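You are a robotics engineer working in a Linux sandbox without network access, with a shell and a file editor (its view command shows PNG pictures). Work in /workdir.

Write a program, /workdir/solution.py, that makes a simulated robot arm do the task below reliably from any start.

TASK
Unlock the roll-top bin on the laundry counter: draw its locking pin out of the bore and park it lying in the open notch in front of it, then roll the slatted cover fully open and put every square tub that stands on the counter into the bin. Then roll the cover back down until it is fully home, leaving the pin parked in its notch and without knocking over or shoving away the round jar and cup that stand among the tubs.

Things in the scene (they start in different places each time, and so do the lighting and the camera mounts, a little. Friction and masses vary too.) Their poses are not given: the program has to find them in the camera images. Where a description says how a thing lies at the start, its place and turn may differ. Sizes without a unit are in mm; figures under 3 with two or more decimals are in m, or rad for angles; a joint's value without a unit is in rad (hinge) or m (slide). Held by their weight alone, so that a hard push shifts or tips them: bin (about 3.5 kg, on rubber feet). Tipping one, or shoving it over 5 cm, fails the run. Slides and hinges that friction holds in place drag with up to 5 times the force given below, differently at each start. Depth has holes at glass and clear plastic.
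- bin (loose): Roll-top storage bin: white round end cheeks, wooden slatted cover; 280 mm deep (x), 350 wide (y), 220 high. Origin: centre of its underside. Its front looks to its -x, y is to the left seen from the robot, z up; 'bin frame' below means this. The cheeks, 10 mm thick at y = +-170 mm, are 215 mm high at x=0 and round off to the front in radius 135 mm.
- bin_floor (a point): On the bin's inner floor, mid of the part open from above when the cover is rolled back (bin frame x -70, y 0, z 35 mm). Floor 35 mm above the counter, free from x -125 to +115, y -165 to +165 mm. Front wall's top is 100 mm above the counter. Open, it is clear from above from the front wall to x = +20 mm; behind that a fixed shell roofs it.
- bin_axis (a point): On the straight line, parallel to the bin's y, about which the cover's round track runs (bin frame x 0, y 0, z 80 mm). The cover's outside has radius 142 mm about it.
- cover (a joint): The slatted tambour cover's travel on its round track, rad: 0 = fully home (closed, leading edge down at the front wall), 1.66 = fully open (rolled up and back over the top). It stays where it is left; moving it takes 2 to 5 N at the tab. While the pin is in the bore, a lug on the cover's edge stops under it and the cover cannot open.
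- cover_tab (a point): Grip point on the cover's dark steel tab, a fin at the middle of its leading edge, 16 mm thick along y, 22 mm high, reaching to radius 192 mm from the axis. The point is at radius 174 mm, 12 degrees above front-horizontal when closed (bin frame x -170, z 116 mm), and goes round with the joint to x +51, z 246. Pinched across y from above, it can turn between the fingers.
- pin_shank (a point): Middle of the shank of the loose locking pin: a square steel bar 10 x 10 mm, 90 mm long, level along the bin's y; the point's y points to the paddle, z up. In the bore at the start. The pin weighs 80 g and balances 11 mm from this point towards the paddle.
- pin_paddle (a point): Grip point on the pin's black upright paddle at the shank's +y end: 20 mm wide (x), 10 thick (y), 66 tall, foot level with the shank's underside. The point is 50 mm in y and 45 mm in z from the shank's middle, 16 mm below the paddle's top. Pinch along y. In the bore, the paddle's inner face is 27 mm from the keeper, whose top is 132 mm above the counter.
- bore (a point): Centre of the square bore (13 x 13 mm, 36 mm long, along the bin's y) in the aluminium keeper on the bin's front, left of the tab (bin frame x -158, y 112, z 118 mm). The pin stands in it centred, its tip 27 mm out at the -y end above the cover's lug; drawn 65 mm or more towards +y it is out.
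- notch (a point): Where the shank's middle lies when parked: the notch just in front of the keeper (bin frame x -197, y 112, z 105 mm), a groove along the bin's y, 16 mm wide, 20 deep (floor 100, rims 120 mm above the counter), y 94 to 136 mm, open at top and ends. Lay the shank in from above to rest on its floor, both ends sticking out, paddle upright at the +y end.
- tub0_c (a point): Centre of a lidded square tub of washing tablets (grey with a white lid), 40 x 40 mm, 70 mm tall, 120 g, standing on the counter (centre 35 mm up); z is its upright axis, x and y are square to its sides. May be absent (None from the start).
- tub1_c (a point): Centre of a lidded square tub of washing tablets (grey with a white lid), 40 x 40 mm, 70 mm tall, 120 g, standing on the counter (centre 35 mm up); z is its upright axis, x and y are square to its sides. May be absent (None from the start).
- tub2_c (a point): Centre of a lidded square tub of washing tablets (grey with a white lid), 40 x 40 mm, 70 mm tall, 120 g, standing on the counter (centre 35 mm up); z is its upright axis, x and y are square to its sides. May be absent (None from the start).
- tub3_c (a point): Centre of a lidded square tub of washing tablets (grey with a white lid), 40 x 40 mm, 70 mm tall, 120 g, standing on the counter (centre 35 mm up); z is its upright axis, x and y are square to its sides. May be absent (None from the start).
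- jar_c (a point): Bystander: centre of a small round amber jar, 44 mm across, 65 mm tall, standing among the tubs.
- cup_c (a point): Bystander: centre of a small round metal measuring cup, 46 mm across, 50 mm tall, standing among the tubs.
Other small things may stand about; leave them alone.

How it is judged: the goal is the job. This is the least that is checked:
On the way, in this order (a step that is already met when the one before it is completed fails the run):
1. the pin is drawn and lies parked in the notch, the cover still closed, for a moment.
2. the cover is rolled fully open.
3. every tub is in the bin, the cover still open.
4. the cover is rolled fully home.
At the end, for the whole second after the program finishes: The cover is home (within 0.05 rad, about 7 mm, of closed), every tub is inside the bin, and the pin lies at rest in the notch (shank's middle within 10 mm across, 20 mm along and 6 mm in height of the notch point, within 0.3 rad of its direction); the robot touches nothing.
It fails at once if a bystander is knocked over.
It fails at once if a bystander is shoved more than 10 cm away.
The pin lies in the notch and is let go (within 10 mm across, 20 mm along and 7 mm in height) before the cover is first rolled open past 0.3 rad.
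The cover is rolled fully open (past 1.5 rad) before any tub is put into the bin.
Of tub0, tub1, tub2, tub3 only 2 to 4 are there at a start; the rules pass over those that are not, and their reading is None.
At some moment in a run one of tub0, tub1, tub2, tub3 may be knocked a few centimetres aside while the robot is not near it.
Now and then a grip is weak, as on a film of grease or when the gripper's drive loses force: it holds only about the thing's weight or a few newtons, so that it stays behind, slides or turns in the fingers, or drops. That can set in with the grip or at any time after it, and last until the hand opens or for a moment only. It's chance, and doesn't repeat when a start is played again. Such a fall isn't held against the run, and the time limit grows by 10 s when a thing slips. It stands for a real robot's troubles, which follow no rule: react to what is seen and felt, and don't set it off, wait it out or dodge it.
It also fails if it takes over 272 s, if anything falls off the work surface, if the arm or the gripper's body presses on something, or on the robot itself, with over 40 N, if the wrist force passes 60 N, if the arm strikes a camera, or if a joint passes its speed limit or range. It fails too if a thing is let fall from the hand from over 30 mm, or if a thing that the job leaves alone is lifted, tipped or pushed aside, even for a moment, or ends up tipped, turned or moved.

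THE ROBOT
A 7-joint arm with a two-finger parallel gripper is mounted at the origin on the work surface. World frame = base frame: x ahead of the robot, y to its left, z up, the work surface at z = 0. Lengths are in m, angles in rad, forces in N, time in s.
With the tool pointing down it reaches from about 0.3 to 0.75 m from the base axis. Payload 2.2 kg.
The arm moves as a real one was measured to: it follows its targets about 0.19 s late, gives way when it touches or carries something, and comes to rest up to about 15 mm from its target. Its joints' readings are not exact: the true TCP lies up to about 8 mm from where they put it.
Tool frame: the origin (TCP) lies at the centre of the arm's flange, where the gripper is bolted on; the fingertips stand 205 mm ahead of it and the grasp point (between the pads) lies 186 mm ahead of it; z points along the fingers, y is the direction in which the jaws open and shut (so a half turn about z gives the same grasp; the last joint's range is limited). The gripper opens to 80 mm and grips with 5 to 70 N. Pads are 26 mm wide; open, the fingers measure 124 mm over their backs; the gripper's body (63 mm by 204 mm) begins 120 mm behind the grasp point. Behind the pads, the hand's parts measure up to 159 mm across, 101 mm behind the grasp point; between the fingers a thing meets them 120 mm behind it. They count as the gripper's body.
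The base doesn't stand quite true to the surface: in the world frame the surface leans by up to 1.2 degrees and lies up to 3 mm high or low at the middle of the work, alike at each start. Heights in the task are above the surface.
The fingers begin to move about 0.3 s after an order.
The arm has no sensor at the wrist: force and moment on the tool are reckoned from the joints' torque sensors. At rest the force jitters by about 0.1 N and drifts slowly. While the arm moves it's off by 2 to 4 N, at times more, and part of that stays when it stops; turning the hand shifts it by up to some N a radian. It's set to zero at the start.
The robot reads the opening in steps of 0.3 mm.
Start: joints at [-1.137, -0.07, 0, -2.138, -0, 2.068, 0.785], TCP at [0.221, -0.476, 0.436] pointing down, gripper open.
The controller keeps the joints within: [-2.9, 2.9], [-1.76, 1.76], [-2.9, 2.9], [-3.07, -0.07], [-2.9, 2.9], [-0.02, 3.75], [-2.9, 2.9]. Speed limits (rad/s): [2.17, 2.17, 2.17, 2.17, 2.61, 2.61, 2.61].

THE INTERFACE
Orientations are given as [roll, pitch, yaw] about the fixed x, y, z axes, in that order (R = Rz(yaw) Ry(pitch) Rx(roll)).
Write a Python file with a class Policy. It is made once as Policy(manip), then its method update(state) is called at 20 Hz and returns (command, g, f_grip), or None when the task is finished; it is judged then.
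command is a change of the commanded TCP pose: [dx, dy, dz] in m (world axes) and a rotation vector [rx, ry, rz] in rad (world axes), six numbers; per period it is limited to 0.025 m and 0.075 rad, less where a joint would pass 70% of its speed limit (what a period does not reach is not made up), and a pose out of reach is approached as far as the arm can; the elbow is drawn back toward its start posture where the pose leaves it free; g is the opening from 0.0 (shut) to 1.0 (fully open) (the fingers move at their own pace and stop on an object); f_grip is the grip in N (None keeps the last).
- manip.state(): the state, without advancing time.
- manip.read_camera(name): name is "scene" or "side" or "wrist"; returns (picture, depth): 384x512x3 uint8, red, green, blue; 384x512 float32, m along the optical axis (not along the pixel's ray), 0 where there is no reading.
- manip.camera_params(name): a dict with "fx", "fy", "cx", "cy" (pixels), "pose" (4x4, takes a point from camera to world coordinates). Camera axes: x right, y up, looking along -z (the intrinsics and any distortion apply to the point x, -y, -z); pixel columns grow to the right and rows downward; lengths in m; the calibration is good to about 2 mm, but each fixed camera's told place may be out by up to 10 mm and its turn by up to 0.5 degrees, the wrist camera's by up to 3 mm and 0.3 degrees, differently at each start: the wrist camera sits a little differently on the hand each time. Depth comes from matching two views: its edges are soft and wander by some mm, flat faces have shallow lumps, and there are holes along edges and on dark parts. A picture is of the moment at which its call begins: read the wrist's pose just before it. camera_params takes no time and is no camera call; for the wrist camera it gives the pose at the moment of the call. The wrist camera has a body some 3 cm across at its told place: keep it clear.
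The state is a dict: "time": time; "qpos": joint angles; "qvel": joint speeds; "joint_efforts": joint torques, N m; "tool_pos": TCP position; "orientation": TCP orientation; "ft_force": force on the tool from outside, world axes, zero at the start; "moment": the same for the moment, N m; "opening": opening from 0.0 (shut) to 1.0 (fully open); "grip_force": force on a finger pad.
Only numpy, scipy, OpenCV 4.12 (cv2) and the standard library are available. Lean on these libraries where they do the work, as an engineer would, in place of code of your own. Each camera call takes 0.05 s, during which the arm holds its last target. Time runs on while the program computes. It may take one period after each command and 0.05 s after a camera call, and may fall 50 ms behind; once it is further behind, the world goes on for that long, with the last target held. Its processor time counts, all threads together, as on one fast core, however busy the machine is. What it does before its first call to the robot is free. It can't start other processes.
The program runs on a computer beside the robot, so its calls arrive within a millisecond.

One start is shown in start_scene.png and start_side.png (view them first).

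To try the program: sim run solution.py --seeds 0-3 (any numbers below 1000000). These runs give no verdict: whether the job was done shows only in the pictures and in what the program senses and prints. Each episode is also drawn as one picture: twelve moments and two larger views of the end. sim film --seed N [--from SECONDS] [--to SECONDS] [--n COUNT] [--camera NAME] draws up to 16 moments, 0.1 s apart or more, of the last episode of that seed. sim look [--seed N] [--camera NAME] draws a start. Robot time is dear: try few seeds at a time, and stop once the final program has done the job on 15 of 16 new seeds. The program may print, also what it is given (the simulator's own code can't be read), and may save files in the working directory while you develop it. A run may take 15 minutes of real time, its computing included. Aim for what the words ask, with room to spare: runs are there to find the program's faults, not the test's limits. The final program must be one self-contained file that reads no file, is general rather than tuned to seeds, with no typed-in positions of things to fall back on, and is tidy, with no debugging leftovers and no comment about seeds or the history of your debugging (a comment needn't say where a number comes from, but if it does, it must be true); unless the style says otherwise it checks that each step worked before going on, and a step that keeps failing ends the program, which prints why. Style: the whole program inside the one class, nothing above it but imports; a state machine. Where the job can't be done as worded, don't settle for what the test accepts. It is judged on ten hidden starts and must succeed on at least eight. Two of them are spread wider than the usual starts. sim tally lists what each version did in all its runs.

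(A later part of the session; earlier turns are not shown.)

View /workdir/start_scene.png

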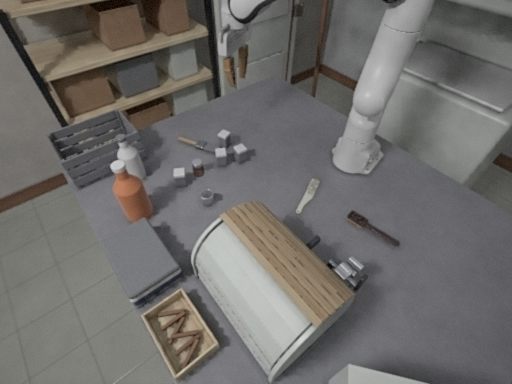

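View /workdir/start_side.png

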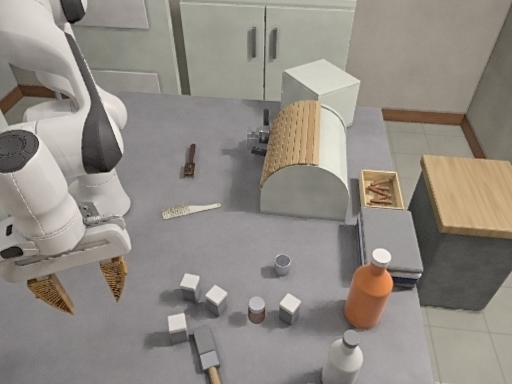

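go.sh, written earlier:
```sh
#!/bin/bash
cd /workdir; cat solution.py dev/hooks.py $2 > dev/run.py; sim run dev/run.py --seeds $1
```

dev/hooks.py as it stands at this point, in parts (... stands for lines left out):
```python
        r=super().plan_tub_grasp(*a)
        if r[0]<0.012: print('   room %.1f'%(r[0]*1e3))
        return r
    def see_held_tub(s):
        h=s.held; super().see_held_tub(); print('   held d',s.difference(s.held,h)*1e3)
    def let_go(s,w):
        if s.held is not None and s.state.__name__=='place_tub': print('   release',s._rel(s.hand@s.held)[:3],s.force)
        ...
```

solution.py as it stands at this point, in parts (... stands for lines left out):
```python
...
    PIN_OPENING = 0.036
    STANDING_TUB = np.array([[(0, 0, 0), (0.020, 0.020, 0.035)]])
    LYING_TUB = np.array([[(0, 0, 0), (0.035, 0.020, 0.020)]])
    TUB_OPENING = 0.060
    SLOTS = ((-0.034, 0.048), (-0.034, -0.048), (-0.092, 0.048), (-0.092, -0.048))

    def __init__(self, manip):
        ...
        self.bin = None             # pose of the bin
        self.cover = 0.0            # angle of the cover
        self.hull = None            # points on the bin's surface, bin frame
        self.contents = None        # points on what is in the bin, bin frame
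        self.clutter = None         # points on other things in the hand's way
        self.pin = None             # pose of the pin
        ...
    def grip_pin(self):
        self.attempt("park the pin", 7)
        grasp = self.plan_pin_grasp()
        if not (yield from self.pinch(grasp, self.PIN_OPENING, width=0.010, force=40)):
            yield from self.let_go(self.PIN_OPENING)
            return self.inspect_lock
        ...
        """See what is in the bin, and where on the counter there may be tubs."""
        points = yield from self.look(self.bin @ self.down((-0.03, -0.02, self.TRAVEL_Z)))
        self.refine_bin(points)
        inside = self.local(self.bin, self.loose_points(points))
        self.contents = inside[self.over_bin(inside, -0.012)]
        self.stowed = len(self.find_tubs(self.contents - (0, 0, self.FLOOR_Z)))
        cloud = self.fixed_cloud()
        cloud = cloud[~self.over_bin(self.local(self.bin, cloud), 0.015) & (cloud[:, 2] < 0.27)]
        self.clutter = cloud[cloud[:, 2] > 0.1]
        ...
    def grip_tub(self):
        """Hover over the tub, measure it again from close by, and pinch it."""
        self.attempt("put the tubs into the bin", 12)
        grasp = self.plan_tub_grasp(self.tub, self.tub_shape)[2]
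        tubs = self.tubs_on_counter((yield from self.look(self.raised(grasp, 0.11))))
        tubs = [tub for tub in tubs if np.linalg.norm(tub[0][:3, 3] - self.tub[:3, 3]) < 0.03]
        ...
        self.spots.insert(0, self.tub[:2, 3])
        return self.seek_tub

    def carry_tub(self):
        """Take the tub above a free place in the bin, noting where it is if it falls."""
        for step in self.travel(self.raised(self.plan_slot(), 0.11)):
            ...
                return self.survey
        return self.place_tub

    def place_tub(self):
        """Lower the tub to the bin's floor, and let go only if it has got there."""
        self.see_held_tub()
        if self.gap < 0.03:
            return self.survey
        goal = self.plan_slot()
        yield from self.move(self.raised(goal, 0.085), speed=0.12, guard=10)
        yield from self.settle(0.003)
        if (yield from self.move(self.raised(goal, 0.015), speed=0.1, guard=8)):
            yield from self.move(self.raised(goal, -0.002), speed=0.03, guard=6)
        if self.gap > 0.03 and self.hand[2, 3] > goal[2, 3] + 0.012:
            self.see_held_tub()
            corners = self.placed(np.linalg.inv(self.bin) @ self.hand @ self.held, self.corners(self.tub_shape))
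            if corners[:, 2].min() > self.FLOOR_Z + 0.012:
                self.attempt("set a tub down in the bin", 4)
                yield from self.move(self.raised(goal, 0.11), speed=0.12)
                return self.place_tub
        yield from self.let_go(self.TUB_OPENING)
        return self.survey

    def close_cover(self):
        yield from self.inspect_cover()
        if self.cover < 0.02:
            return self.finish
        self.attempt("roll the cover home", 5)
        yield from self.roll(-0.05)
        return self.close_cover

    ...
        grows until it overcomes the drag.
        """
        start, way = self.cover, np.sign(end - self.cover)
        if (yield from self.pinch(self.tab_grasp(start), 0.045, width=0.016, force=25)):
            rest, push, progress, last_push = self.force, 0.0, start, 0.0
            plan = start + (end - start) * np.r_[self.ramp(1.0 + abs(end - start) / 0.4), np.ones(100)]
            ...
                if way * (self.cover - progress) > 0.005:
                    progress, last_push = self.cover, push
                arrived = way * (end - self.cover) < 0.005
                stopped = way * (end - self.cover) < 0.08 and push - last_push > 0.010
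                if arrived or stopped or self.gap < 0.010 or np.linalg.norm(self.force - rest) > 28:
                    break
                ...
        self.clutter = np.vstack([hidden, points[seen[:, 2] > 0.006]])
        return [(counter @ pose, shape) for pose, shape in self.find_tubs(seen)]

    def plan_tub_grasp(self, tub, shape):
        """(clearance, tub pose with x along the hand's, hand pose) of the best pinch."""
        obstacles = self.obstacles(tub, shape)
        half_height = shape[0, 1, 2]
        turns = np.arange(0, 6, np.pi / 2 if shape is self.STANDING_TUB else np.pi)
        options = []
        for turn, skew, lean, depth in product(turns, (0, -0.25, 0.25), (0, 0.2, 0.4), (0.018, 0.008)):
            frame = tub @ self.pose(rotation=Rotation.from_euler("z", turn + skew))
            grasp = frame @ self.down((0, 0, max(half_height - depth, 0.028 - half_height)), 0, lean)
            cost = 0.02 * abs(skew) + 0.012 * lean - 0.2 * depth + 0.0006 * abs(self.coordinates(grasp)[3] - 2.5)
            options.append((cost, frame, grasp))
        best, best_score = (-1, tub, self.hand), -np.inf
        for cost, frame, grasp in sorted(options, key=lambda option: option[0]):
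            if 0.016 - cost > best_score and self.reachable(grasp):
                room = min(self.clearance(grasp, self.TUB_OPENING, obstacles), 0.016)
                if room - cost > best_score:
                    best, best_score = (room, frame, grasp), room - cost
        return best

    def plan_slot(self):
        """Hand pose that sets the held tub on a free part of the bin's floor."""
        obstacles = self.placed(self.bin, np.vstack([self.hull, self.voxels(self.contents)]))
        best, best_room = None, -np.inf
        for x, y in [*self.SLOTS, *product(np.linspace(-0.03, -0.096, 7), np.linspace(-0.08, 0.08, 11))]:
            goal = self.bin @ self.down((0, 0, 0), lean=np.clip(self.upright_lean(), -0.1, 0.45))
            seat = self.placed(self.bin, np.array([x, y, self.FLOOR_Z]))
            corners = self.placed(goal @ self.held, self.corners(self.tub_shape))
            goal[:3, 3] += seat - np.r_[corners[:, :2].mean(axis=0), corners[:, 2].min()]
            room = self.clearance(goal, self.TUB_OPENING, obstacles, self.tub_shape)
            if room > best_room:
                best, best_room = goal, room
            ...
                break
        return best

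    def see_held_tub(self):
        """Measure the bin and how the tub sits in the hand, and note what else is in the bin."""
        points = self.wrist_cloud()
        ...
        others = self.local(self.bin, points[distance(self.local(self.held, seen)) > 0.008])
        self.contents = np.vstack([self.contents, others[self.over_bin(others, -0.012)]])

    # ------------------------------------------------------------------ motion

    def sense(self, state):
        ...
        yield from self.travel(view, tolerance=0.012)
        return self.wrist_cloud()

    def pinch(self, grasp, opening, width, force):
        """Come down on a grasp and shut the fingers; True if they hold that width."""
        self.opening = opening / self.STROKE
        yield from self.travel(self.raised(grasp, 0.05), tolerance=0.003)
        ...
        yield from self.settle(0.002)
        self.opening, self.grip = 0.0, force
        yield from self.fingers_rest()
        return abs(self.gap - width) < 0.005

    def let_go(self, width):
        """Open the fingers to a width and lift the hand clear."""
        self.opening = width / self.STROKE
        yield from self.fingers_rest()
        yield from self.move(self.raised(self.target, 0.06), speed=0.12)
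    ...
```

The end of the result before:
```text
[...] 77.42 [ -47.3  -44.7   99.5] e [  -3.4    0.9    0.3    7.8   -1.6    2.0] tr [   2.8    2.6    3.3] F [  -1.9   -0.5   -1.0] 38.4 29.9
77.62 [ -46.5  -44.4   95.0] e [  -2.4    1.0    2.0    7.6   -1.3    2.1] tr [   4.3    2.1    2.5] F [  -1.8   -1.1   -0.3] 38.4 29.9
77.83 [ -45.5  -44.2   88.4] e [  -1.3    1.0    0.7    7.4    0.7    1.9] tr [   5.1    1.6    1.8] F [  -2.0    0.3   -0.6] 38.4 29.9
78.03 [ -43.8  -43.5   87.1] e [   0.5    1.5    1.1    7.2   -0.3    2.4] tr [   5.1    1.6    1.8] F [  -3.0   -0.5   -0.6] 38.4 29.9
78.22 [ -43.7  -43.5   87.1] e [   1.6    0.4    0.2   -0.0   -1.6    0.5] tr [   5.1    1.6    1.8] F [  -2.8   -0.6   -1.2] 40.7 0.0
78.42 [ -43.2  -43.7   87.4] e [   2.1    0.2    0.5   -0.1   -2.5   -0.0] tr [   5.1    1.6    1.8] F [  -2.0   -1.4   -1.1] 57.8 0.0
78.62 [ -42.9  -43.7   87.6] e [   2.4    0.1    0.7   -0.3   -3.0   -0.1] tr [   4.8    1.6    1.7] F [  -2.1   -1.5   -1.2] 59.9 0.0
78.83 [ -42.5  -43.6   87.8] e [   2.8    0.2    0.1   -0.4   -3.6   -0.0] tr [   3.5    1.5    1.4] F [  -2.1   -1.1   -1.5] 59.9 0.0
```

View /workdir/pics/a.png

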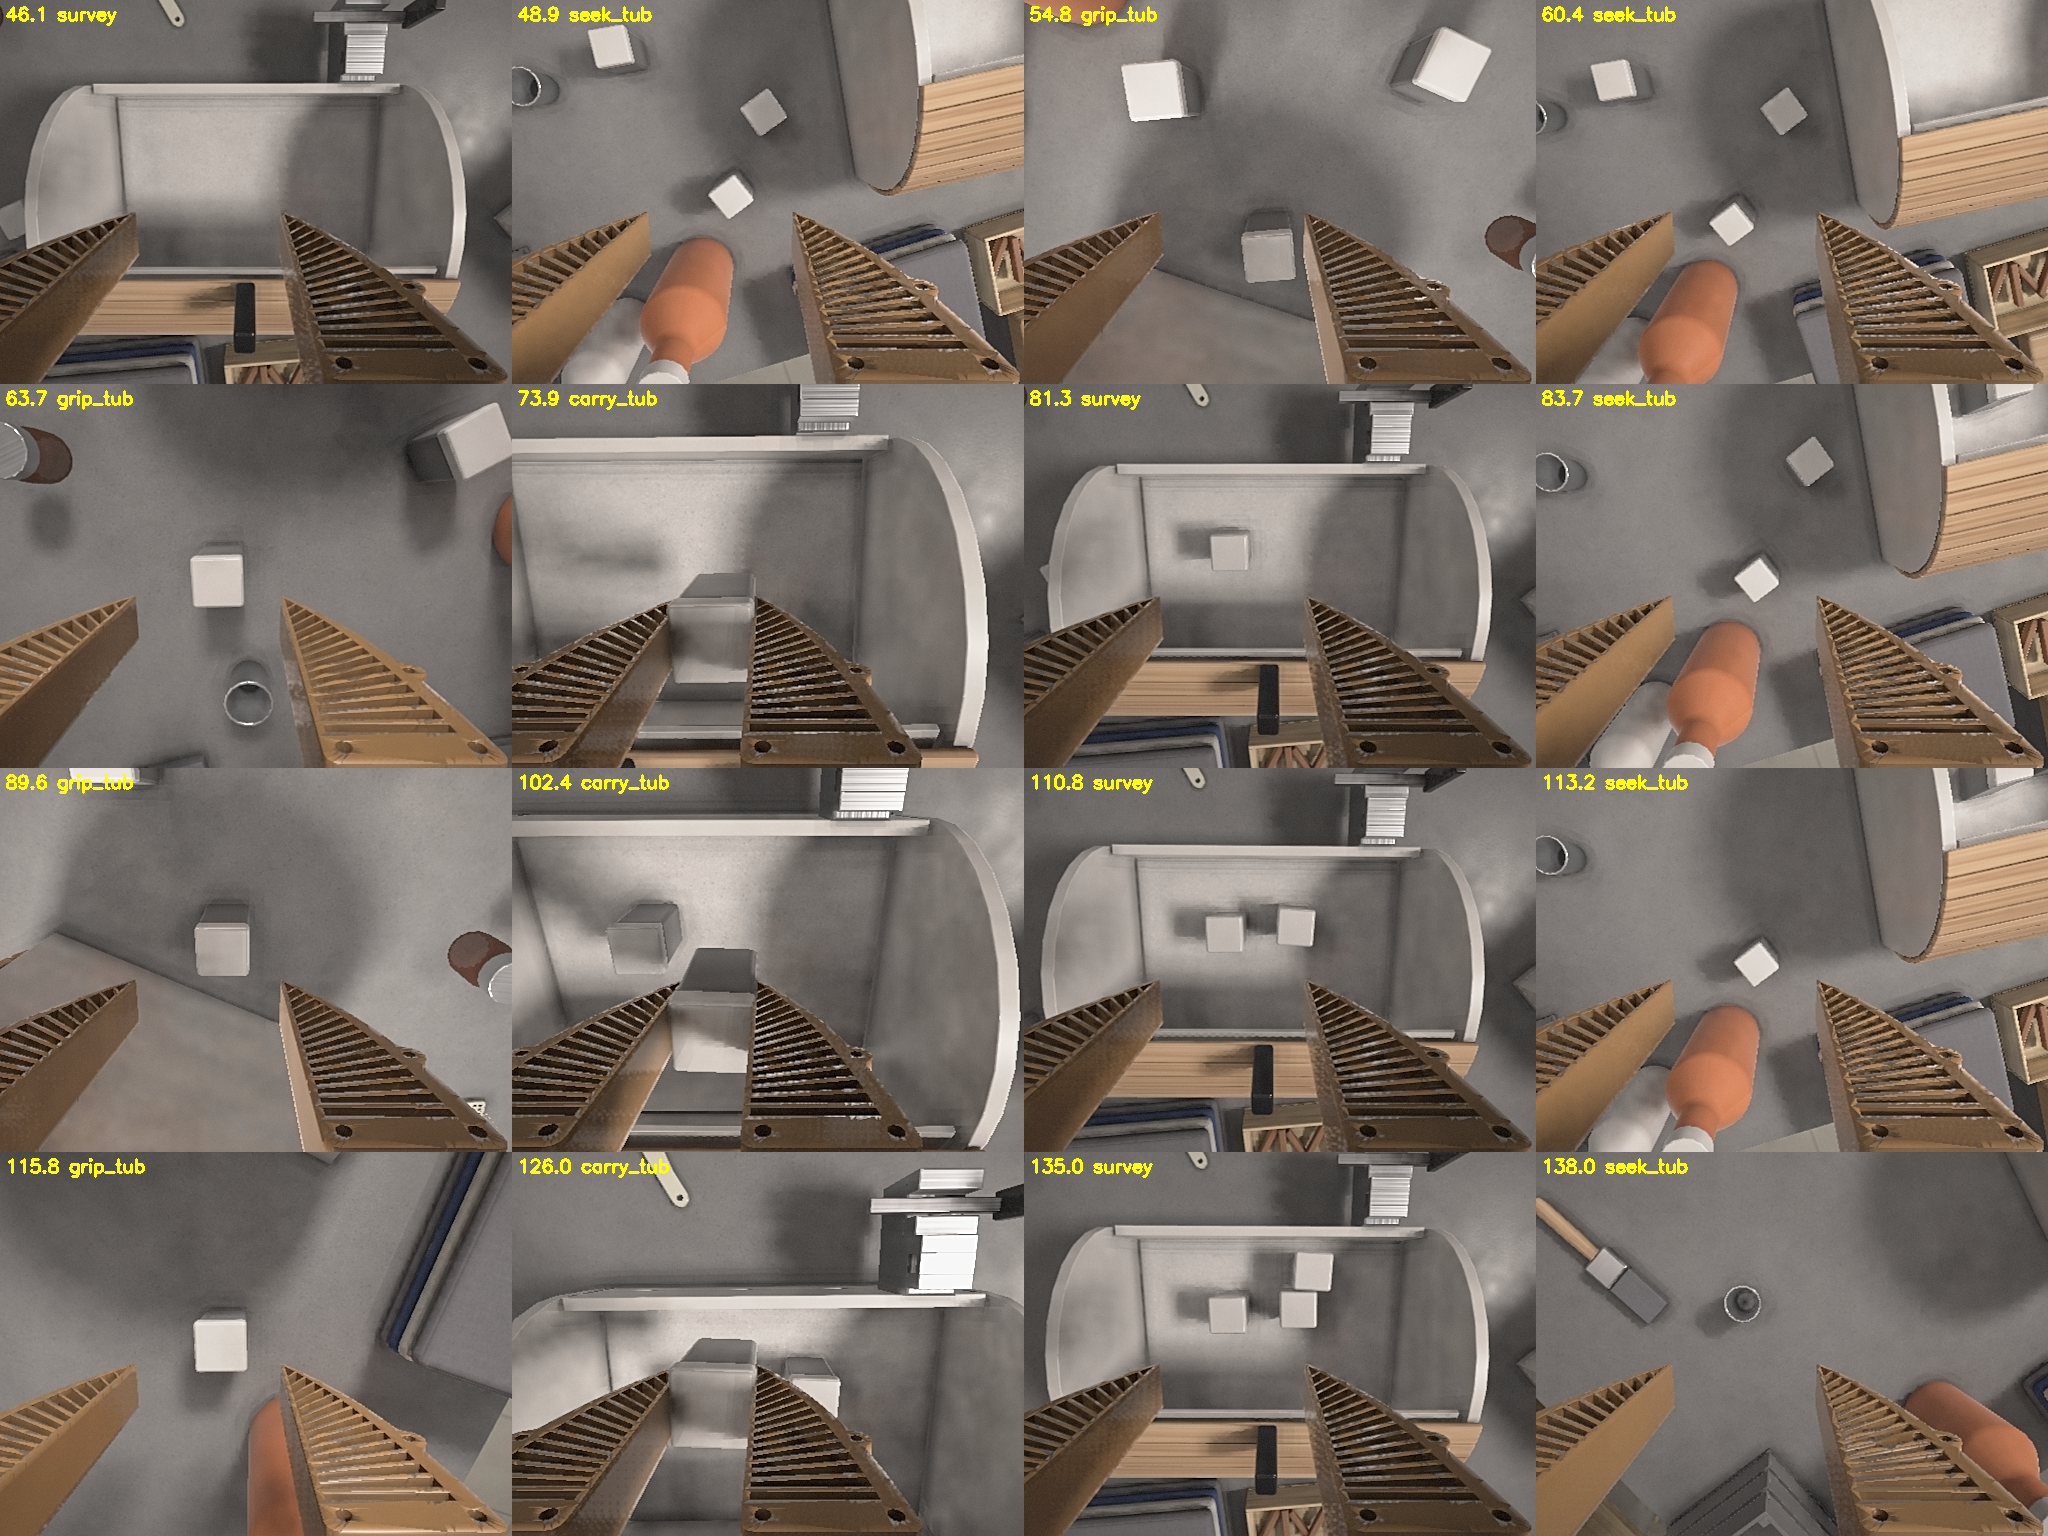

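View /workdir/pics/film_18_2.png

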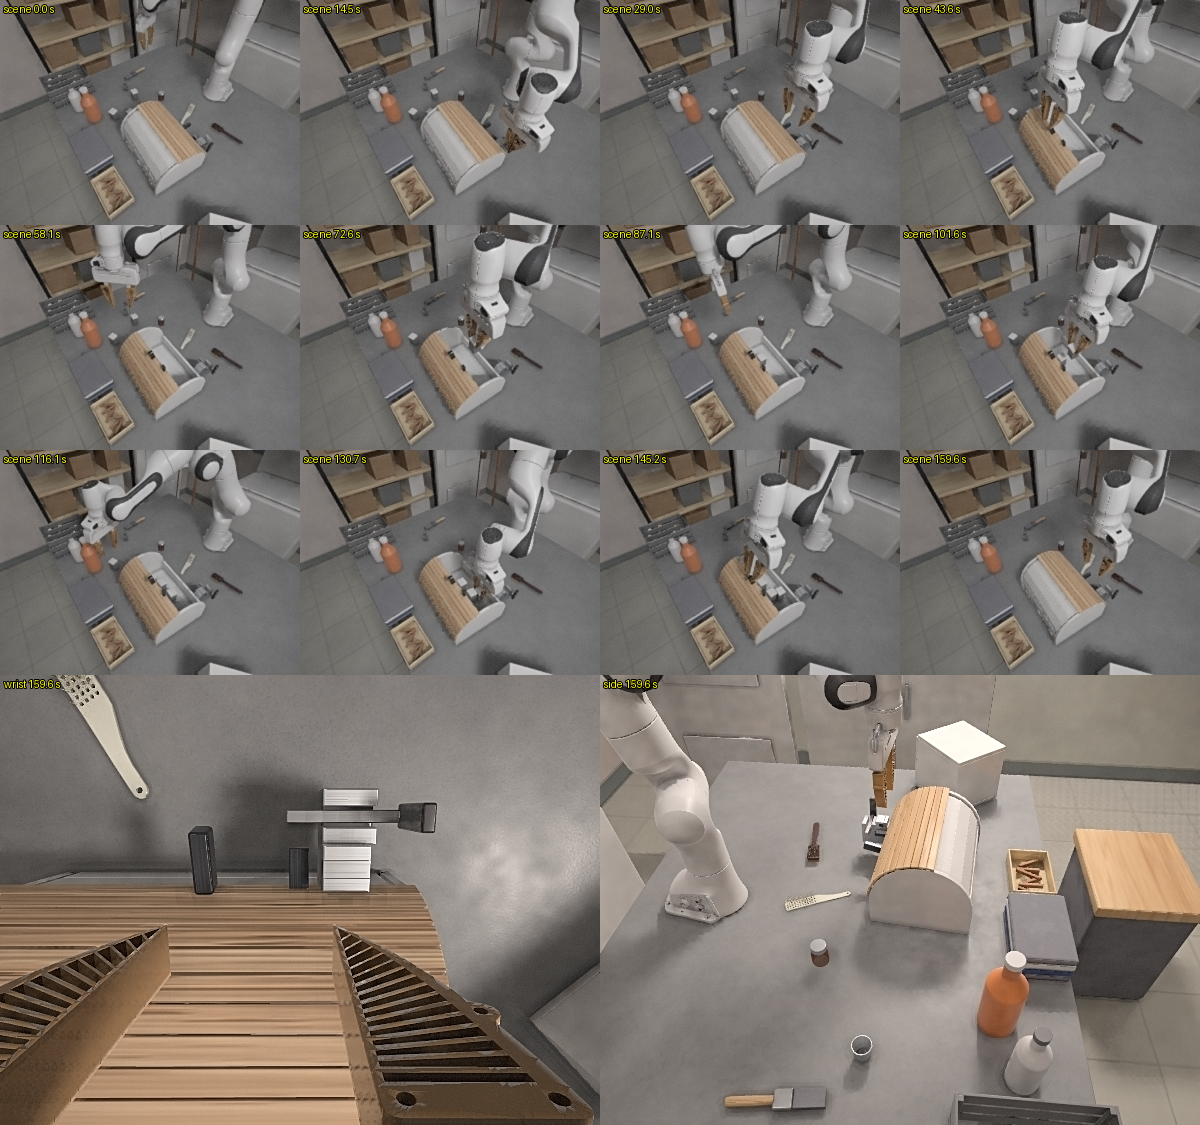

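```bash
cd /workdir; cat > dev/ed.py <<'E'
s=open('/workdir/solution.py').read()
def between(a,b,new):
    global s
    i=s.index(a); j=s.index(b,i) if b else len(s); s=s[:i]+new+s[j:]
def rep(a,b,n=1):
    global s
    assert s.count(a)==n,(a,s.count(a)); s=s.replace(a,b)
def save(): open('/workdir/solution.py','w').write(s)
E
cd dev; python3 - <<'E'
from ed import *
rep("    TUB_OPENING = 0.060\n","    TUB_ROOM = 0.020            # how much wider than a tub the fingers open\n")
rep("# points on what is in the bin, bin frame","# points on things in and at the bin, bin frame")
rep("""        inside = self.local(self.bin, self.loose_points(points))
        self.contents = inside[self.over_bin(inside, -0.012)]
        self.stowed = len(self.find_tubs(self.contents - (0, 0, self.FLOOR_Z)))
""","""        self.contents = self.local(self.bin, self.loose_points(points))
        inside = self.contents[self.over_bin(self.contents, -0.010)]
        self.stowed = len(self.find_tubs(inside - (0, 0, self.FLOOR_Z)))
""")
between("        grasp = self.plan_tub_grasp(self.tub, self.tub_shape)[2]","    def carry_tub",'''        hover = self.raised(self.plan_tub_grasp(self.tub, self.tub_shape)[1], 0.11)
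        tubs = self.tubs_on_counter((yield from self.look(hover)))
        tubs = [tub for tub in tubs if np.linalg.norm(tub[0][:3, 3] - self.tub[:3, 3]) < 0.03]
        if not tubs:
            return self.seek_again
        self.tub, self.tub_shape = tubs[0]
        room, grasp, self.tub, opening = self.plan_tub_grasp(self.tub, self.tub_shape)
        if room < -0.004:
            raise self.Failure("a tub stands where the hand cannot get at it")
        if not (yield from self.pinch(grasp, opening, least=0.033, force=30)):
            yield from self.let_go(opening)
            return self.seek_again
        self.held = np.linalg.inv(self.hand) @ self.tub
        return self.lift_tub

    def lift_tub(self):
        """Lift the tub, and put it back for a new grip if it has slid in the fingers."""
        start, gripped = self.target, self.held
        yield from self.move(self.raised(start, 0.09), speed=0.15)
        if self.gap < 0.03:
            return self.seek_again
        self.see_held_tub(self.wrist_cloud())
        slid = (self.hand[:3, :3] @ (gripped[:3, 3] - self.held[:3, 3]))[2]
        if slid < 0.008:
            return self.carry_tub
        yield from self.move(self.raised(start, slid), speed=0.08, guard=6)
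        yield from self.let_go(self.gap + self.TUB_ROOM)
        return self.seek_again

    def seek_again(self):
        """The tub was not got hold of: look for it where it last stood."""
        self.spots.insert(0, self.tub[:2, 3])
        yield from self.wait(self.DT)
        return self.seek_tub

''')
between("    def place_tub","    def close_cover",'''    def place_tub(self):
        """Lower the tub to the bin's floor, and let go only if it has got there."""
        points = self.wrist_cloud()
        if self.gap < 0.03:
            return self.survey
        self.refine_bin(points)
        self.see_held_tub(points)
        goal = self.plan_slot()
        yield from self.move(self.raised(goal, 0.085), speed=0.12, guard=10)
        yield from self.settle(0.003)
        if (yield from self.move(self.raised(goal, 0.015), speed=0.1, guard=8)):
            yield from self.move(self.raised(goal, -0.001), speed=0.025, guard=6)
        if self.gap > 0.03 and self.hand[2, 3] > goal[2, 3] + 0.012:
            self.see_held_tub(self.wrist_cloud())
            corners = self.placed(np.linalg.inv(self.bin) @ self.hand @ self.held, self.corners(self.tub_shape))
            if corners[:, 2].min() > self.FLOOR_Z + 0.012:
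                self.attempt("set a tub down in the bin", 4)
                self.contents = np.vstack([self.contents, corners])
                yield from self.move(self.raised(goal, 0.11), speed=0.12)
                return self.place_tub
        yield from self.let_go(self.gap + self.TUB_ROOM)
        return self.survey

''')
between("    def plan_tub_grasp","    def plan_slot",'''    def plan_tub_grasp(self, tub, shape):
        """The best pinch of a tub: its clearance, the hand's pose, the tub's pose once the
        fingers have squared it, and the opening. Where a straight pinch has no room, the
        hand leans, grips higher or comes askew."""
        obstacles = self.obstacles(tub, shape)
        length, width, height = 2 * shape[0, 1]
        options = []
        for turn, skew, lean, depth in product(np.arange(0, 6, np.pi / 2 if length == width else np.pi),
                                               (0, -0.25, 0.25, -0.5, 0.5), (0, 0.2, 0.4, 0.6), (0.018, 0.008)):
            squared = tub @ self.pose(rotation=Rotation.from_euler("z", turn + skew))
            grasp = squared @ self.down((0, 0, max(height - depth, 0.028) - height / 2), 0, lean)
            opening = min(width * np.cos(skew) + length * abs(np.sin(skew)) + self.TUB_ROOM, self.STROKE)
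            cost = 0.02 * abs(skew) + 0.012 * lean - 0.2 * depth + 0.0006 * abs(self.coordinates(grasp)[3] - 2.5)
            options.append((cost, grasp, squared, opening))
        best, best_score, ample = None, -np.inf, 0.016
        for cost, grasp, squared, opening in sorted(options, key=lambda option: option[0]):
            if ample - cost > best_score and self.reachable(grasp):
                room = min(self.clearance(grasp, opening, obstacles), ample)
                if room - cost > best_score:
                    best, best_score = (room, grasp, squared, opening), room - cost
        if best is None:
            raise self.Failure("a tub is out of reach")
        return best

''')
rep("-0.1, 0.45)","-0.1, 0.6)")
rep("self.clearance(goal, self.TUB_OPENING, obstacles","self.clearance(goal, self.gap + self.TUB_ROOM, obstacles")
between("    def see_held_tub","    # ------------------------------------------------------------------ motion",'''    def see_held_tub(self, points):
        """Measure how the tub sits in the hand."""
        seen = self.local(self.hand, points)
        seen = self.thinned(seen[np.all(np.abs(seen - (0, 0, 0.02)) < (0.06, self.gap / 2, 0.06), axis=1)], 400)
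        if len(seen) < 100:
            return

        def distance(local_points):
            return self.box_distance(local_points, self.tub_shape)

        guesses = [self.pose((0, 0, slide), Rotation.from_euler("y", turn)) @ self.held
                   for slide, turn in product(np.arange(0, 0.036, 0.005), np.linspace(-0.6, 0.6, 7))]
        guess = min(guesses, key=lambda pose: np.minimum(np.abs(distance(self.local(pose, seen))), 0.008).sum())
        self.held = self.fit(seen, distance, guess, (0.010, 0.004), stiffness=1.0)

''')
rep("width=0.010, force=40","least=0.005, force=40")
rep("width=0.016, force=25","least=0.011, force=25")
rep('''opening, width, force):
        """Come down on a grasp and shut the fingers; True if they hold that width."""''','''opening, least, force):
        """Come down on a grasp and shut the fingers; True if they stay `least` apart."""''')
rep("return abs(self.gap - width) < 0.005","return self.gap > least")
rep("self.opening = width / self.STROKE","self.opening = min(width / self.STROKE, 1.0)")
rep("self.roll(-0.05)","self.roll(-0.03)")
rep("push - last_push > 0.010","push - last_push > 0.006")
save()
h=open('hooks.py').read()
h=h.replace("def see_held_tub(s):","def see_held_tub(s,p):").replace("super().see_held_tub();","super().see_held_tub(p);")
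open('hooks.py','w').write(h)
E
time ./go.sh 3-8 > ../data/o1.txt; cat ../data/o1.txt
```

```text
seed 3: ran (139.99 s, 3.44 s of it while the program computed)
  peaks (forces smoothed over 0.04 s; joint_speed as a share of its limit): {'wrist_N': 13.79, 'joint_speed': 0.48}
  printed:
    0.0 -> find_bin
    0.1 -> inspect_lock
       bin d [  4.3 -10.4   5.9 -12.4 -18.5 -20.4]
       6.6 pin 907 [-157.7  111.7  117.8   -0.5   22.2   -3.9]
    6.6 -> grip_pin
       13.9 pinch True gap 7.8 lean -0.00
       13.9 pin 774 [-158.4  108.5  118.4   -5.7   38.2  -10. ]
    13.9 -> draw_pin
       16.4 pin 1623 [-159.   195.1  121.1   -6.6   45.4  -21.7]
       17.4 pin 1645 [-153.7  195.4  149.    -9.6   25.8   -9. ]
    17.4 -> align_pin
       20.7 pin 1584 [-196.1  112.   145.6    3.5   -2.7    7.3]
       22.9 pin 1643 [-195.2  111.3  130.1    3.1    0.8    5.3]
       23.6 pin 1663 [-197.2  109.8  129.9    0.5    2.4    1.3]
    23.6 -> seat_pin
       25.7 pin 1434 [-197.6  109.8  105.    -1.3   27.     4.1]
    27.7 -> inspect_lock
       30.1 pin 1117 [-198.5  107.7  104.8   -2.    60.8   16.1]
    30.1 -> open_cover
       32.5 cover -0.005
       38.0 pinch True gap 14.0 lean 0.22
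       43.0 halt [-7.1 -1.2  1.8] gap 14.0
       45.6 cover 1.655
    45.6 -> survey
       stowed 0 exp 0 spots [[555, -393], [435, -231], [465, -369]]
    47.3 -> seek_tub
       50.5 tubs [[548, -397, 43]]
    50.5 -> grip_tub
       53.9 tubs [[551, -394, 43]]
       62.0 pinch True gap 38.1 lean 0.01
    62.0 -> lift_tub
       held d [ 0.2  0.5  0.9 -2.8 -3.2 -1.8]
    63.0 -> carry_tub
       held d [ 0.  -0.   0.   1.8  3.9 -3. ]
    68.0 -> place_tub
       release [-35.3  46.2  71.8] [-1.1 -2.9 -1.5]
    74.0 -> survey
       stowed 1 exp 1 spots [[435, -231], [465, -369]]
    76.5 -> seek_tub
       79.6 tubs [[431, -239, 41]]
    79.6 -> grip_tub
       83.2 tubs [[431, -234, 40]]
       88.1 pinch True gap 38.4 lean 0.01
    88.1 -> lift_tub
    89.2 -> seek_again
    89.2 -> seek_tub
       92.4 tubs [[429, -238, 41]]
    92.4 -> grip_tub
       96.3 tubs [[430, -234, 40]]
       100.6 pinch True gap 38.1 lean 0.01
    100.6 -> lift_tub
       held d [ 1.4 -0.   1.1  1.1  0.1 -4.2]
    101.7 -> carry_tub
       held d [ 0.  -0.5  0.1 -5.3  0.5 -1.4]
    107.1 -> place_tub
       release [-31.6 -33.3  72. ] [-0.1 -3.  -3.5]
    113.0 -> survey
       stowed 1 exp 2 spots [[483, -213], [465, -369]]
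    114.7 -> seek_tub
       117.5 tubs []
       119.1 tubs []
    119.1 -> close_cover
       122.2 cover 1.650
       128.4 pinch True gap 14.3 lean 0.22
       133.4 halt [-4.1 -3.6  5.9] gap 14.0
       136.0 cover -0.000
    136.0 -> finish
       138.4 pin 1189 [-197.9  107.   104.7   -6.8   47.    -4.1]
    Done at 138 s: cover home, pin parked, 1 of 2 tubs seen in the bin, none left on the counter
    138.4 -> None
seed 4: ran (100.01 s, 4.86 s of it while the program computed)
  peaks (forces smoothed over 0.04 s; joint_speed as a share of its limit): {'wrist_N': 23.99, 'joint_speed': 0.59}
  printed:
    0.0 -> find_bin
    0.1 -> inspect_lock
       bin d [ 10.8  14.8   2.1 -14.8 -19.7 106.3]
       6.4 pin 1008 [-146.6  111.1  117.8    2.4  168.1  -24.8]
    6.4 -> grip_pin
       13.8 pinch True gap 8.0 lean -0.55
    13.8 -> lift_pin
       bin d [  5.5  10.2  -0.  -10.8  -1.4  38.2]
       14.7 pin 2904 None
       18.2 pin 4409 None
    18.2 -> align_pin
       19.1 pin 4300 None
       22.4 pin 4104 None
       25.7 pin 3657 None
    28.9 -> seat_pin
       29.7 halt [ -0.4   5.9 -11.1] gap 8.0
       29.9 pin 3576 None
       31.2 pin 3796 None
    31.2 -> align_pin
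       33.7 pin 3726 None
       37.0 pin 4153 None
       40.1 pin 3321 None
    43.3 -> seat_pin
       44.3 halt [  2.8   5.5 -12. ] gap 8.0
       bin d [ -29.8  -28.    -0.1    2.7   -2.1 -110.9]
       44.5 pin 2530 None
       45.8 pin 2902 None
    45.8 -> align_pin
       49.9 pin 3656 None
       53.2 pin 3146 None
       56.4 pin 2804 None
    59.5 -> seat_pin
       60.5 halt [  4.6   4.6 -10.8] gap 8.0
       60.7 pin 2472 None
       61.9 pin 3207 None
    61.9 -> align_pin
       64.8 pin 3074 None
       68.1 pin 3083 None
       71.2 pin 2860 None
    72.0 -> seat_pin
       72.8 halt [  3.8   5.7 -11.2] gap 8.0
       73.0 pin 2840 None
       74.3 pin 3139 None
    74.3 -> align_pin
       76.4 pin 3149 None
       79.7 pin 2999 None
       82.9 pin 2823 None
    84.0 -> seat_pin
       84.8 halt [  5.1   6.9 -12.7] gap 8.0
       85.0 pin 2763 None
       86.2 pin 3163 None
    86.2 -> align_pin
       88.4 pin 3204 None
       91.7 pin 2794 None
       94.9 pin 2757 None
    96.2 -> seat_pin
       97.2 halt [  4.7   4.2 -12.4] gap 8.0
       97.4 pin 2807 None
    Stopped at 99 s: could not line the pin up with the notch in 6 tries
    98.6 -> None
seed 5: ran (137.93 s, 3.23 s of it while the program computed)
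  peaks (forces smoothed over 0.04 s; joint_speed as a share of its limit): {'wrist_N': 23.44, 'joint_speed': 0.7}
  printed:
    0.0 -> find_bin
    0.1 -> inspect_lock
       bin d [  2.2  -8.3   1.2 -13.4 -20.4 -22.9]
       6.5 pin 985 [-158.3  112.7  118.3    0.1   13.1    1.9]
    6.5 -> grip_pin
       13.7 pinch True gap 7.8 lean 0.01
       13.7 pin 720 [-158.5  109.5  118.9   -6.    22.4    7.1]
    13.7 -> draw_pin
       16.2 pin 1551 [-158.7  196.9  122.2   -3.7   32.9    4.4]
       17.1 pin 1684 [-154.5  195.4  150.1   -2.1   36.5    2.9]
    17.1 -> align_pin
       20.6 pin 1603 [-196.4  112.7  141.8   12.3   -5.4   -2.4]
       23.2 pin 1670 [-196.2  108.9  129.7    6.1   17.    12.5]
    23.2 -> seat_pin
       25.3 pin 1482 [-197.6  109.1  106.    -4.3   33.1   20.1]
    27.3 -> inspect_lock
       29.7 pin 1223 [-197.9  111.4  105.4    6.1   26.7    5.3]
    29.7 -> open_cover
       32.2 cover 0.005
       37.7 pinch True gap 14.0 lean 0.22
       42.7 halt [-5.8 -1.6  5.2] gap 14.3
       45.3 cover 1.665
    45.3 -> survey
       stowed 0 exp 0 spots [[423, -321], [531, -231], [489, -351], [573, -429]]
    46.9 -> seek_tub
       50.1 tubs [[531, -236, 33], [425, -322, 34]]
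    50.1 -> grip_tub
       51.9 tubs [[427, -317, 36]]
       58.6 pinch True gap 40.5 lean 0.42
    58.6 -> lift_tub
       held d [  -2.1    3.6   -2.4  -53.2  -15.1 -144.4]
    59.6 -> carry_tub
       held d [-0.1 -0.  -0.  -5.4  3.   2. ]
    65.2 -> place_tub
       release [-32.1  48.1  70.4] [ 0.7 -2.4  1.1]
    70.9 -> survey
       stowed 1 exp 2 spots [[525, -231], [489, -357], [573, -429]]
    73.2 -> seek_tub
       75.6 tubs [[532, -234, 34]]
    75.6 -> grip_tub
       78.2 tubs [[533, -229, 35]]
       83.7 pinch True gap 38.4 lean 0.02
    83.7 -> lift_tub
    84.7 -> seek_again
    84.8 -> seek_tub
       88.6 tubs [[532, -234, 34]]
    88.6 -> grip_tub
       92.5 tubs [[533, -229, 35]]
       97.8 pinch True gap 38.4 lean 0.02
    97.8 -> lift_tub
       held d [ 1.1 -0.  -0.9 -3.1  4.4 -2.7]
    98.9 -> carry_tub
       held d [-0.2 -0.1  0.1  2.6 -9.3 -1.2]
    103.8 -> place_tub
       release [-93.6  47.3  71.1] [ 3.  -2.9 -1.8]
    109.6 -> survey
       stowed 2 exp 2 spots [[573, -429], [489, -351]]
    111.8 -> seek_tub
       115.6 tubs []
    115.6 -> close_cover
       118.9 cover 1.655
       124.9 pinch True gap 14.3 lean 0.22
       130.8 halt [-6.9 -6.2 20.3] gap 14.0
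       133.4 cover 0.005
    133.4 -> finish
       136.4 pin 1320 [-198.3  111.4  105.3    3.5   11.7   33.3]
    Done at 136 s: cover home, pin parked, 2 of 2 tubs seen in the bin, none left on the counter
    136.4 -> None
seed 6: ran (122.25 s, 3.7 s of it while the program computed)
  peaks (forces smoothed over 0.04 s; joint_speed as a share of its limit): {'wrist_N': 24.06, 'joint_speed': 0.42}
  printed:
    0.0 -> find_bin
    0.1 -> inspect_lock
       bin d [ -0.7 -17.3   5.4 -15.1 -22.1 -19.2]
       6.5 pin 858 [-159.3  113.6  118.3   -1.6   -9.3   31.9]
    6.5 -> grip_pin
       13.6 pinch True gap 7.8 lean 0.03
       13.6 pin 634 [-157.1  110.7  119.     0.    55.1   30.7]
    13.6 -> draw_pin
       16.1 pin 1506 [-159.4  196.1  121.7   -7.7   63.7   38.9]
       17.1 pin 1590 [-153.8  196.7  149.8   -9.    49.8   26.7]
    17.1 -> align_pin
       20.5 pin 1501 [-195.8  112.6  146.1    3.4   53.5  -13.5]
       22.6 pin 1553 [-196.5  108.5  130.1   -0.9   71.2    4.2]
    22.6 -> seat_pin
       24.2 halt [-0.2 -6.4  5.5] gap 7.8
       24.4 pin 1298 [-196.9  105.9  105.5    3.5  128.5    2.7]
    26.4 -> inspect_lock
       bin d [  3.3  -6.3  -0.4  -5.1  -1.4 -11.6]
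       28.9 pin 1220 [-197.8  108.3  105.3   -1.1   30.    49.5]
    28.9 -> open_cover
       31.3 cover -0.000
       36.9 pinch True gap 14.0 lean 0.22
       41.9 halt [-4.  -3.3  3.5] gap 14.0
       44.9 cover 1.645
    44.9 -> survey
       stowed 0 exp 0 spots [[489, -423], [615, -213], [435, -165], [447, -339]]
    46.7 -> seek_tub
       50.1 tubs [[611, -230, 36], [483, -435, 41]]
    50.1 -> grip_tub
       52.7 tubs [[612, -223, 40]]
       58.0 pinch True gap 38.1 lean 0.03
    58.0 -> lift_tub
       held d [ 0.5  0.  -0.3  1.2 -1.2 -0.2]
    59.1 -> carry_tub
       held d [ 0.1 -0.   0.  -3.8  0.6 -5.2]
    63.5 -> place_tub
       release [-35.6  46.8  71.8] [ 1.4 -4.3 -2. ]
    69.4 -> survey
       stowed 1 exp 2 spots [[489, -423], [429, -165], [447, -339]]
    71.9 -> seek_tub
       75.6 tubs [[482, -434, 41]]
    75.6 -> grip_tub
       78.3 tubs [[485, -431, 41]]
       83.4 pinch True gap 38.1 lean 0.02
    83.4 -> lift_tub
       held d [ 1.7 -0.5 -0.2  1.  -0.3 -3. ]
    84.4 -> carry_tub
       held d [ 0.1 -0.8  0.  -2.1  4.9 -4.6]
    89.3 -> place_tub
       release [-86.   30.5  70.6] [ 0.1 -5.1 -0.8]
    95.5 -> survey
       stowed 2 exp 2 spots [[435, -165], [447, -339]]
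    97.7 -> seek_tub
       100.2 tubs []
       102.0 tubs []
    102.0 -> close_cover
       104.8 cover 1.635
       109.7 pinch True gap 14.3 lean 0.22
       115.5 halt [-11.7  -9.4  21.6] gap 14.3
       118.1 cover -0.000
    118.1 -> finish
       120.6 pin 1260 [-199.   108.1  105.2    0.5  -20.8  -58.8]
    Done at 121 s: cover home, pin parked, 2 of 2 tubs seen in the bin, none left on the counter
    120.6 -> None
seed 7: ran (19.67 s, 0.82 s of it while the program computed)
  peaks (forces smoothed over 0.04 s; joint_speed as a share of its limit): {'wrist_N': 24.36, 'joint_speed': 0.63}
  printed:
    0.0 -> find_bin
    0.1 -> inspect_lock
       bin d [ -4.9  -7.4   4.  -12.7 -19.4 -13.6]
       6.4 pin 777 [-142.   110.1  118.2    5.7  -33.6 -115.8]
    6.4 -> grip_pin
       13.8 pinch True gap 8.0 lean -0.54
    13.8 -> lift_pin
       bin d [ -7.4  -0.5  -0.4 -11.    0.8  -3.9]
       14.7 pin 1306 [-185.4  113.   128.1  -15.6 1524.3   -3.8]
    14.7 -> stand_pin_up
       18.4 halt [-11.9   7.6   3.5] gap 10.4
    Stopped at 18 s: the arm ran into something on its way
    18.4 -> None
seed 8: stopped at 198.45 s: the program stopped with an error, or used up its computing time (198.45 s, 4.85 s of it while the program computed)
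  peaks (forces smoothed over 0.04 s; joint_speed as a share of its limit): {'wrist_N': 23.27, 'joint_speed': 0.59}
  printed:
    Traceback (most recent call last):
      File "/workdir/dev/run.py", line 1034, in update
        if r is None or st['time']>270: s._dump()
                                        ~~~~~~~^^
      File "/workdir/dev/run.py", line 1036, in _dump
        def _dump(s): _pk.dump((s._log,s._shots),open('/workdir/data/r_%s.pkl'%s._id,'wb'))
                      ~~~~~~~~^^^^^^^^^^^^^^^^^^^^^^^^^^^^^^^^^^^^^^^^^^^^^^^^^^^^^^^^^^^^^
    OSError: [Errno 27] File too large
    0.0 -> find_bin
    0.1 -> inspect_lock
       6.7 pin 1057 [-157.2  112.1  118.    -2.7   -0.2  -12.9]
    6.7 -> grip_pin
       14.1 pinch True gap 7.8 lean 0.02
       14.1 pin 888 [-159.6  111.2  118.2   -1.1   35.   -19.1]
    14.1 -> draw_pin
       16.5 pin 1520 [-160.1  193.6  120.2    5.7   -0.6   -4.7]
       17.5 pin 1605 [-152.5  193.5  147.6    1.1  -32.5  -18.1]
    17.5 -> align_pin
       20.8 pin 1527 [-195.9  112.1  145.1   16.6  -49.8    6.5]
       23.2 pin 1604 [-196.3  112.8  130.    13.5   11.9    5.8]
    23.2 -> seat_pin
       25.3 pin 1304 [-197.9  109.9  105.2   -1.    67.1    5.3]
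    27.3 -> inspect_lock
       29.8 pin 1200 [-198.9  108.7  104.7    1.8  -36.    11.7]
    29.8 -> open_cover
       32.1 cover -0.000
       37.7 pinch True gap 14.0 lean 0.22
       42.6 halt [-4.7  8.2  2.1] gap 14.0
       45.7 cover 1.650
    45.7 -> survey
       stowed 0 exp 0 spots [[327, -393], [405, -405], [507, -345], [471, -279], [573, -201], [597, -387]]
    47.6 -> seek_tub
       51.3 tubs [[471, -273, 38], [505, -340, 40], [326, -384, 40], [405, -395, 41]]
    51.3 -> grip_tub
       54.3 tubs [[408, -387, 42], [473, -265, 40], [507, -330, 42]]
       59.1 pinch True gap 38.1 lean 0.02
    59.1 -> lift_tub
       held d [-1.1 -0.   0.8  1.  -5.4  3.4]
    60.2 -> carry_tub
       held d [-0.2 -0.   0.  -1.9 -3.3 -1.4]
    65.1 -> place_tub
       release [-35.1  46.8  71. ] [ 0.3  8.6 -1.8]
    71.0 -> survey
       stowed 1 exp 4 spots [[411, -405], [327, -393], [507, -345], [573, -201], [597, -387]]
    73.4 -> seek_tub
       77.1 tubs [[328, -382, 40], [506, -337, 40], [408, -392, 41]]
    77.1 -> grip_tub
       79.2 tubs [[326, -380, 40]]
       84.0 pinch True gap 38.1 lean 0.02
    84.0 -> lift_tub
       held d [-1.3  0.   0.9 -2.6 -2.9 -0.4]
    85.0 -> carry_tub
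       held d [ 0.  -0.4  0.1  5.5 -2.5 -1.9]
    90.3 -> place_tub
       release [-86.5 -80.6  71.3] [ 0.8  7.7 -0.5]
    96.2 -> survey
       stowed 2 exp 4 spots [[411, -405], [507, -345], [573, -201], [597, -387]]
    98.2 -> seek_tub
       101.7 tubs [[506, -338, 40], [408, -392, 41]]
    101.7 -> grip_tub
       105.7 tubs [[511, -333, 41], [414, -387, 41]]
       113.9 pinch True gap 38.1 lean 0.03
    113.9 -> lift_tub
       held d [2.8 0.  1.  2.  3.1 5.4]
    114.9 -> carry_tub
       held d [ 0.1  0.   0.  -3.1  1.1  6.1]
    119.6 -> place_tub
       release [-35.5 -49.5  71.6] [ 0.1  8.4 -1.3]
    125.5 -> survey
       stowed 2 exp 4 spots [[411, -399], [573, -201], [597, -393]]
    127.3 -> seek_tub
       130.7 tubs [[407, -392, 41]]
    130.7 -> grip_tub
       136.7 tubs [[404, -391, 39]]
       141.8 pinch True gap 39.2 lean 0.38
    141.8 -> lift_tub
    142.9 -> seek_again
    142.9 -> seek_tub
       149.0 tubs [[406, -395, 41]]
    149.0 -> grip_tub
       154.9 tubs [[403, -395, 39]]
       159.4 pinch True gap 38.1 lean 0.38
    159.4 -> lift_tub
       held d [ -4.2  -2.1   2.6   6.2 -10.3  -1.7]
    160.5 -> carry_tub
       bin d [-2.5  7.5  0.9 16.9  1.3  8.9]
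       held d [ 0.1 -0.2  0.  -1.9  2.6  0.6]
    168.5 -> place_tub
       release [-72.9   0.3  68.7] [ 0.6  7.3 -3.2]
    173.9 -> survey
       bin d [  2.5  -7.9  -0.9 -17.8  -1.3  -8.6]
       stowed 3 exp 4 spots [[597, -393], [573, -201]]
    176.2 -> seek_tub
       179.4 tubs []
    179.4 -> close_cover
       182.4 cover 1.645
       187.4 pinch True gap 14.3 lean 0.22
       193.4 halt [-9.7  2.9 20.2] gap 14.0
       196.0 cover -0.000
    196.0 -> finish
       198.4 pin 1171 [-198.1  107.5  104.8   -2.5   39.6  -26.7]
    Done at 198 s: cover home, pin parked, 3 of 4 tubs seen in the bin, none left on the counter
    198.4 -> None
seed 3 drawn, picture: /workdir/pics/film_24_3.png
seed 4 drawn, picture: /workdir/pics/film_24_4.png
seed 5 drawn, picture: /workdir/pics/film_24_5.png
seed 6 drawn, picture: /workdir/pics/film_24_6.png
seed 7 drawn, picture: /workdir/pics/film_24_7.png
seed 8 drawn, picture: /workdir/pics/film_24_8.png
6 run

real	5m39.621s
user	0m0.047s
sys	0m0.018s
```

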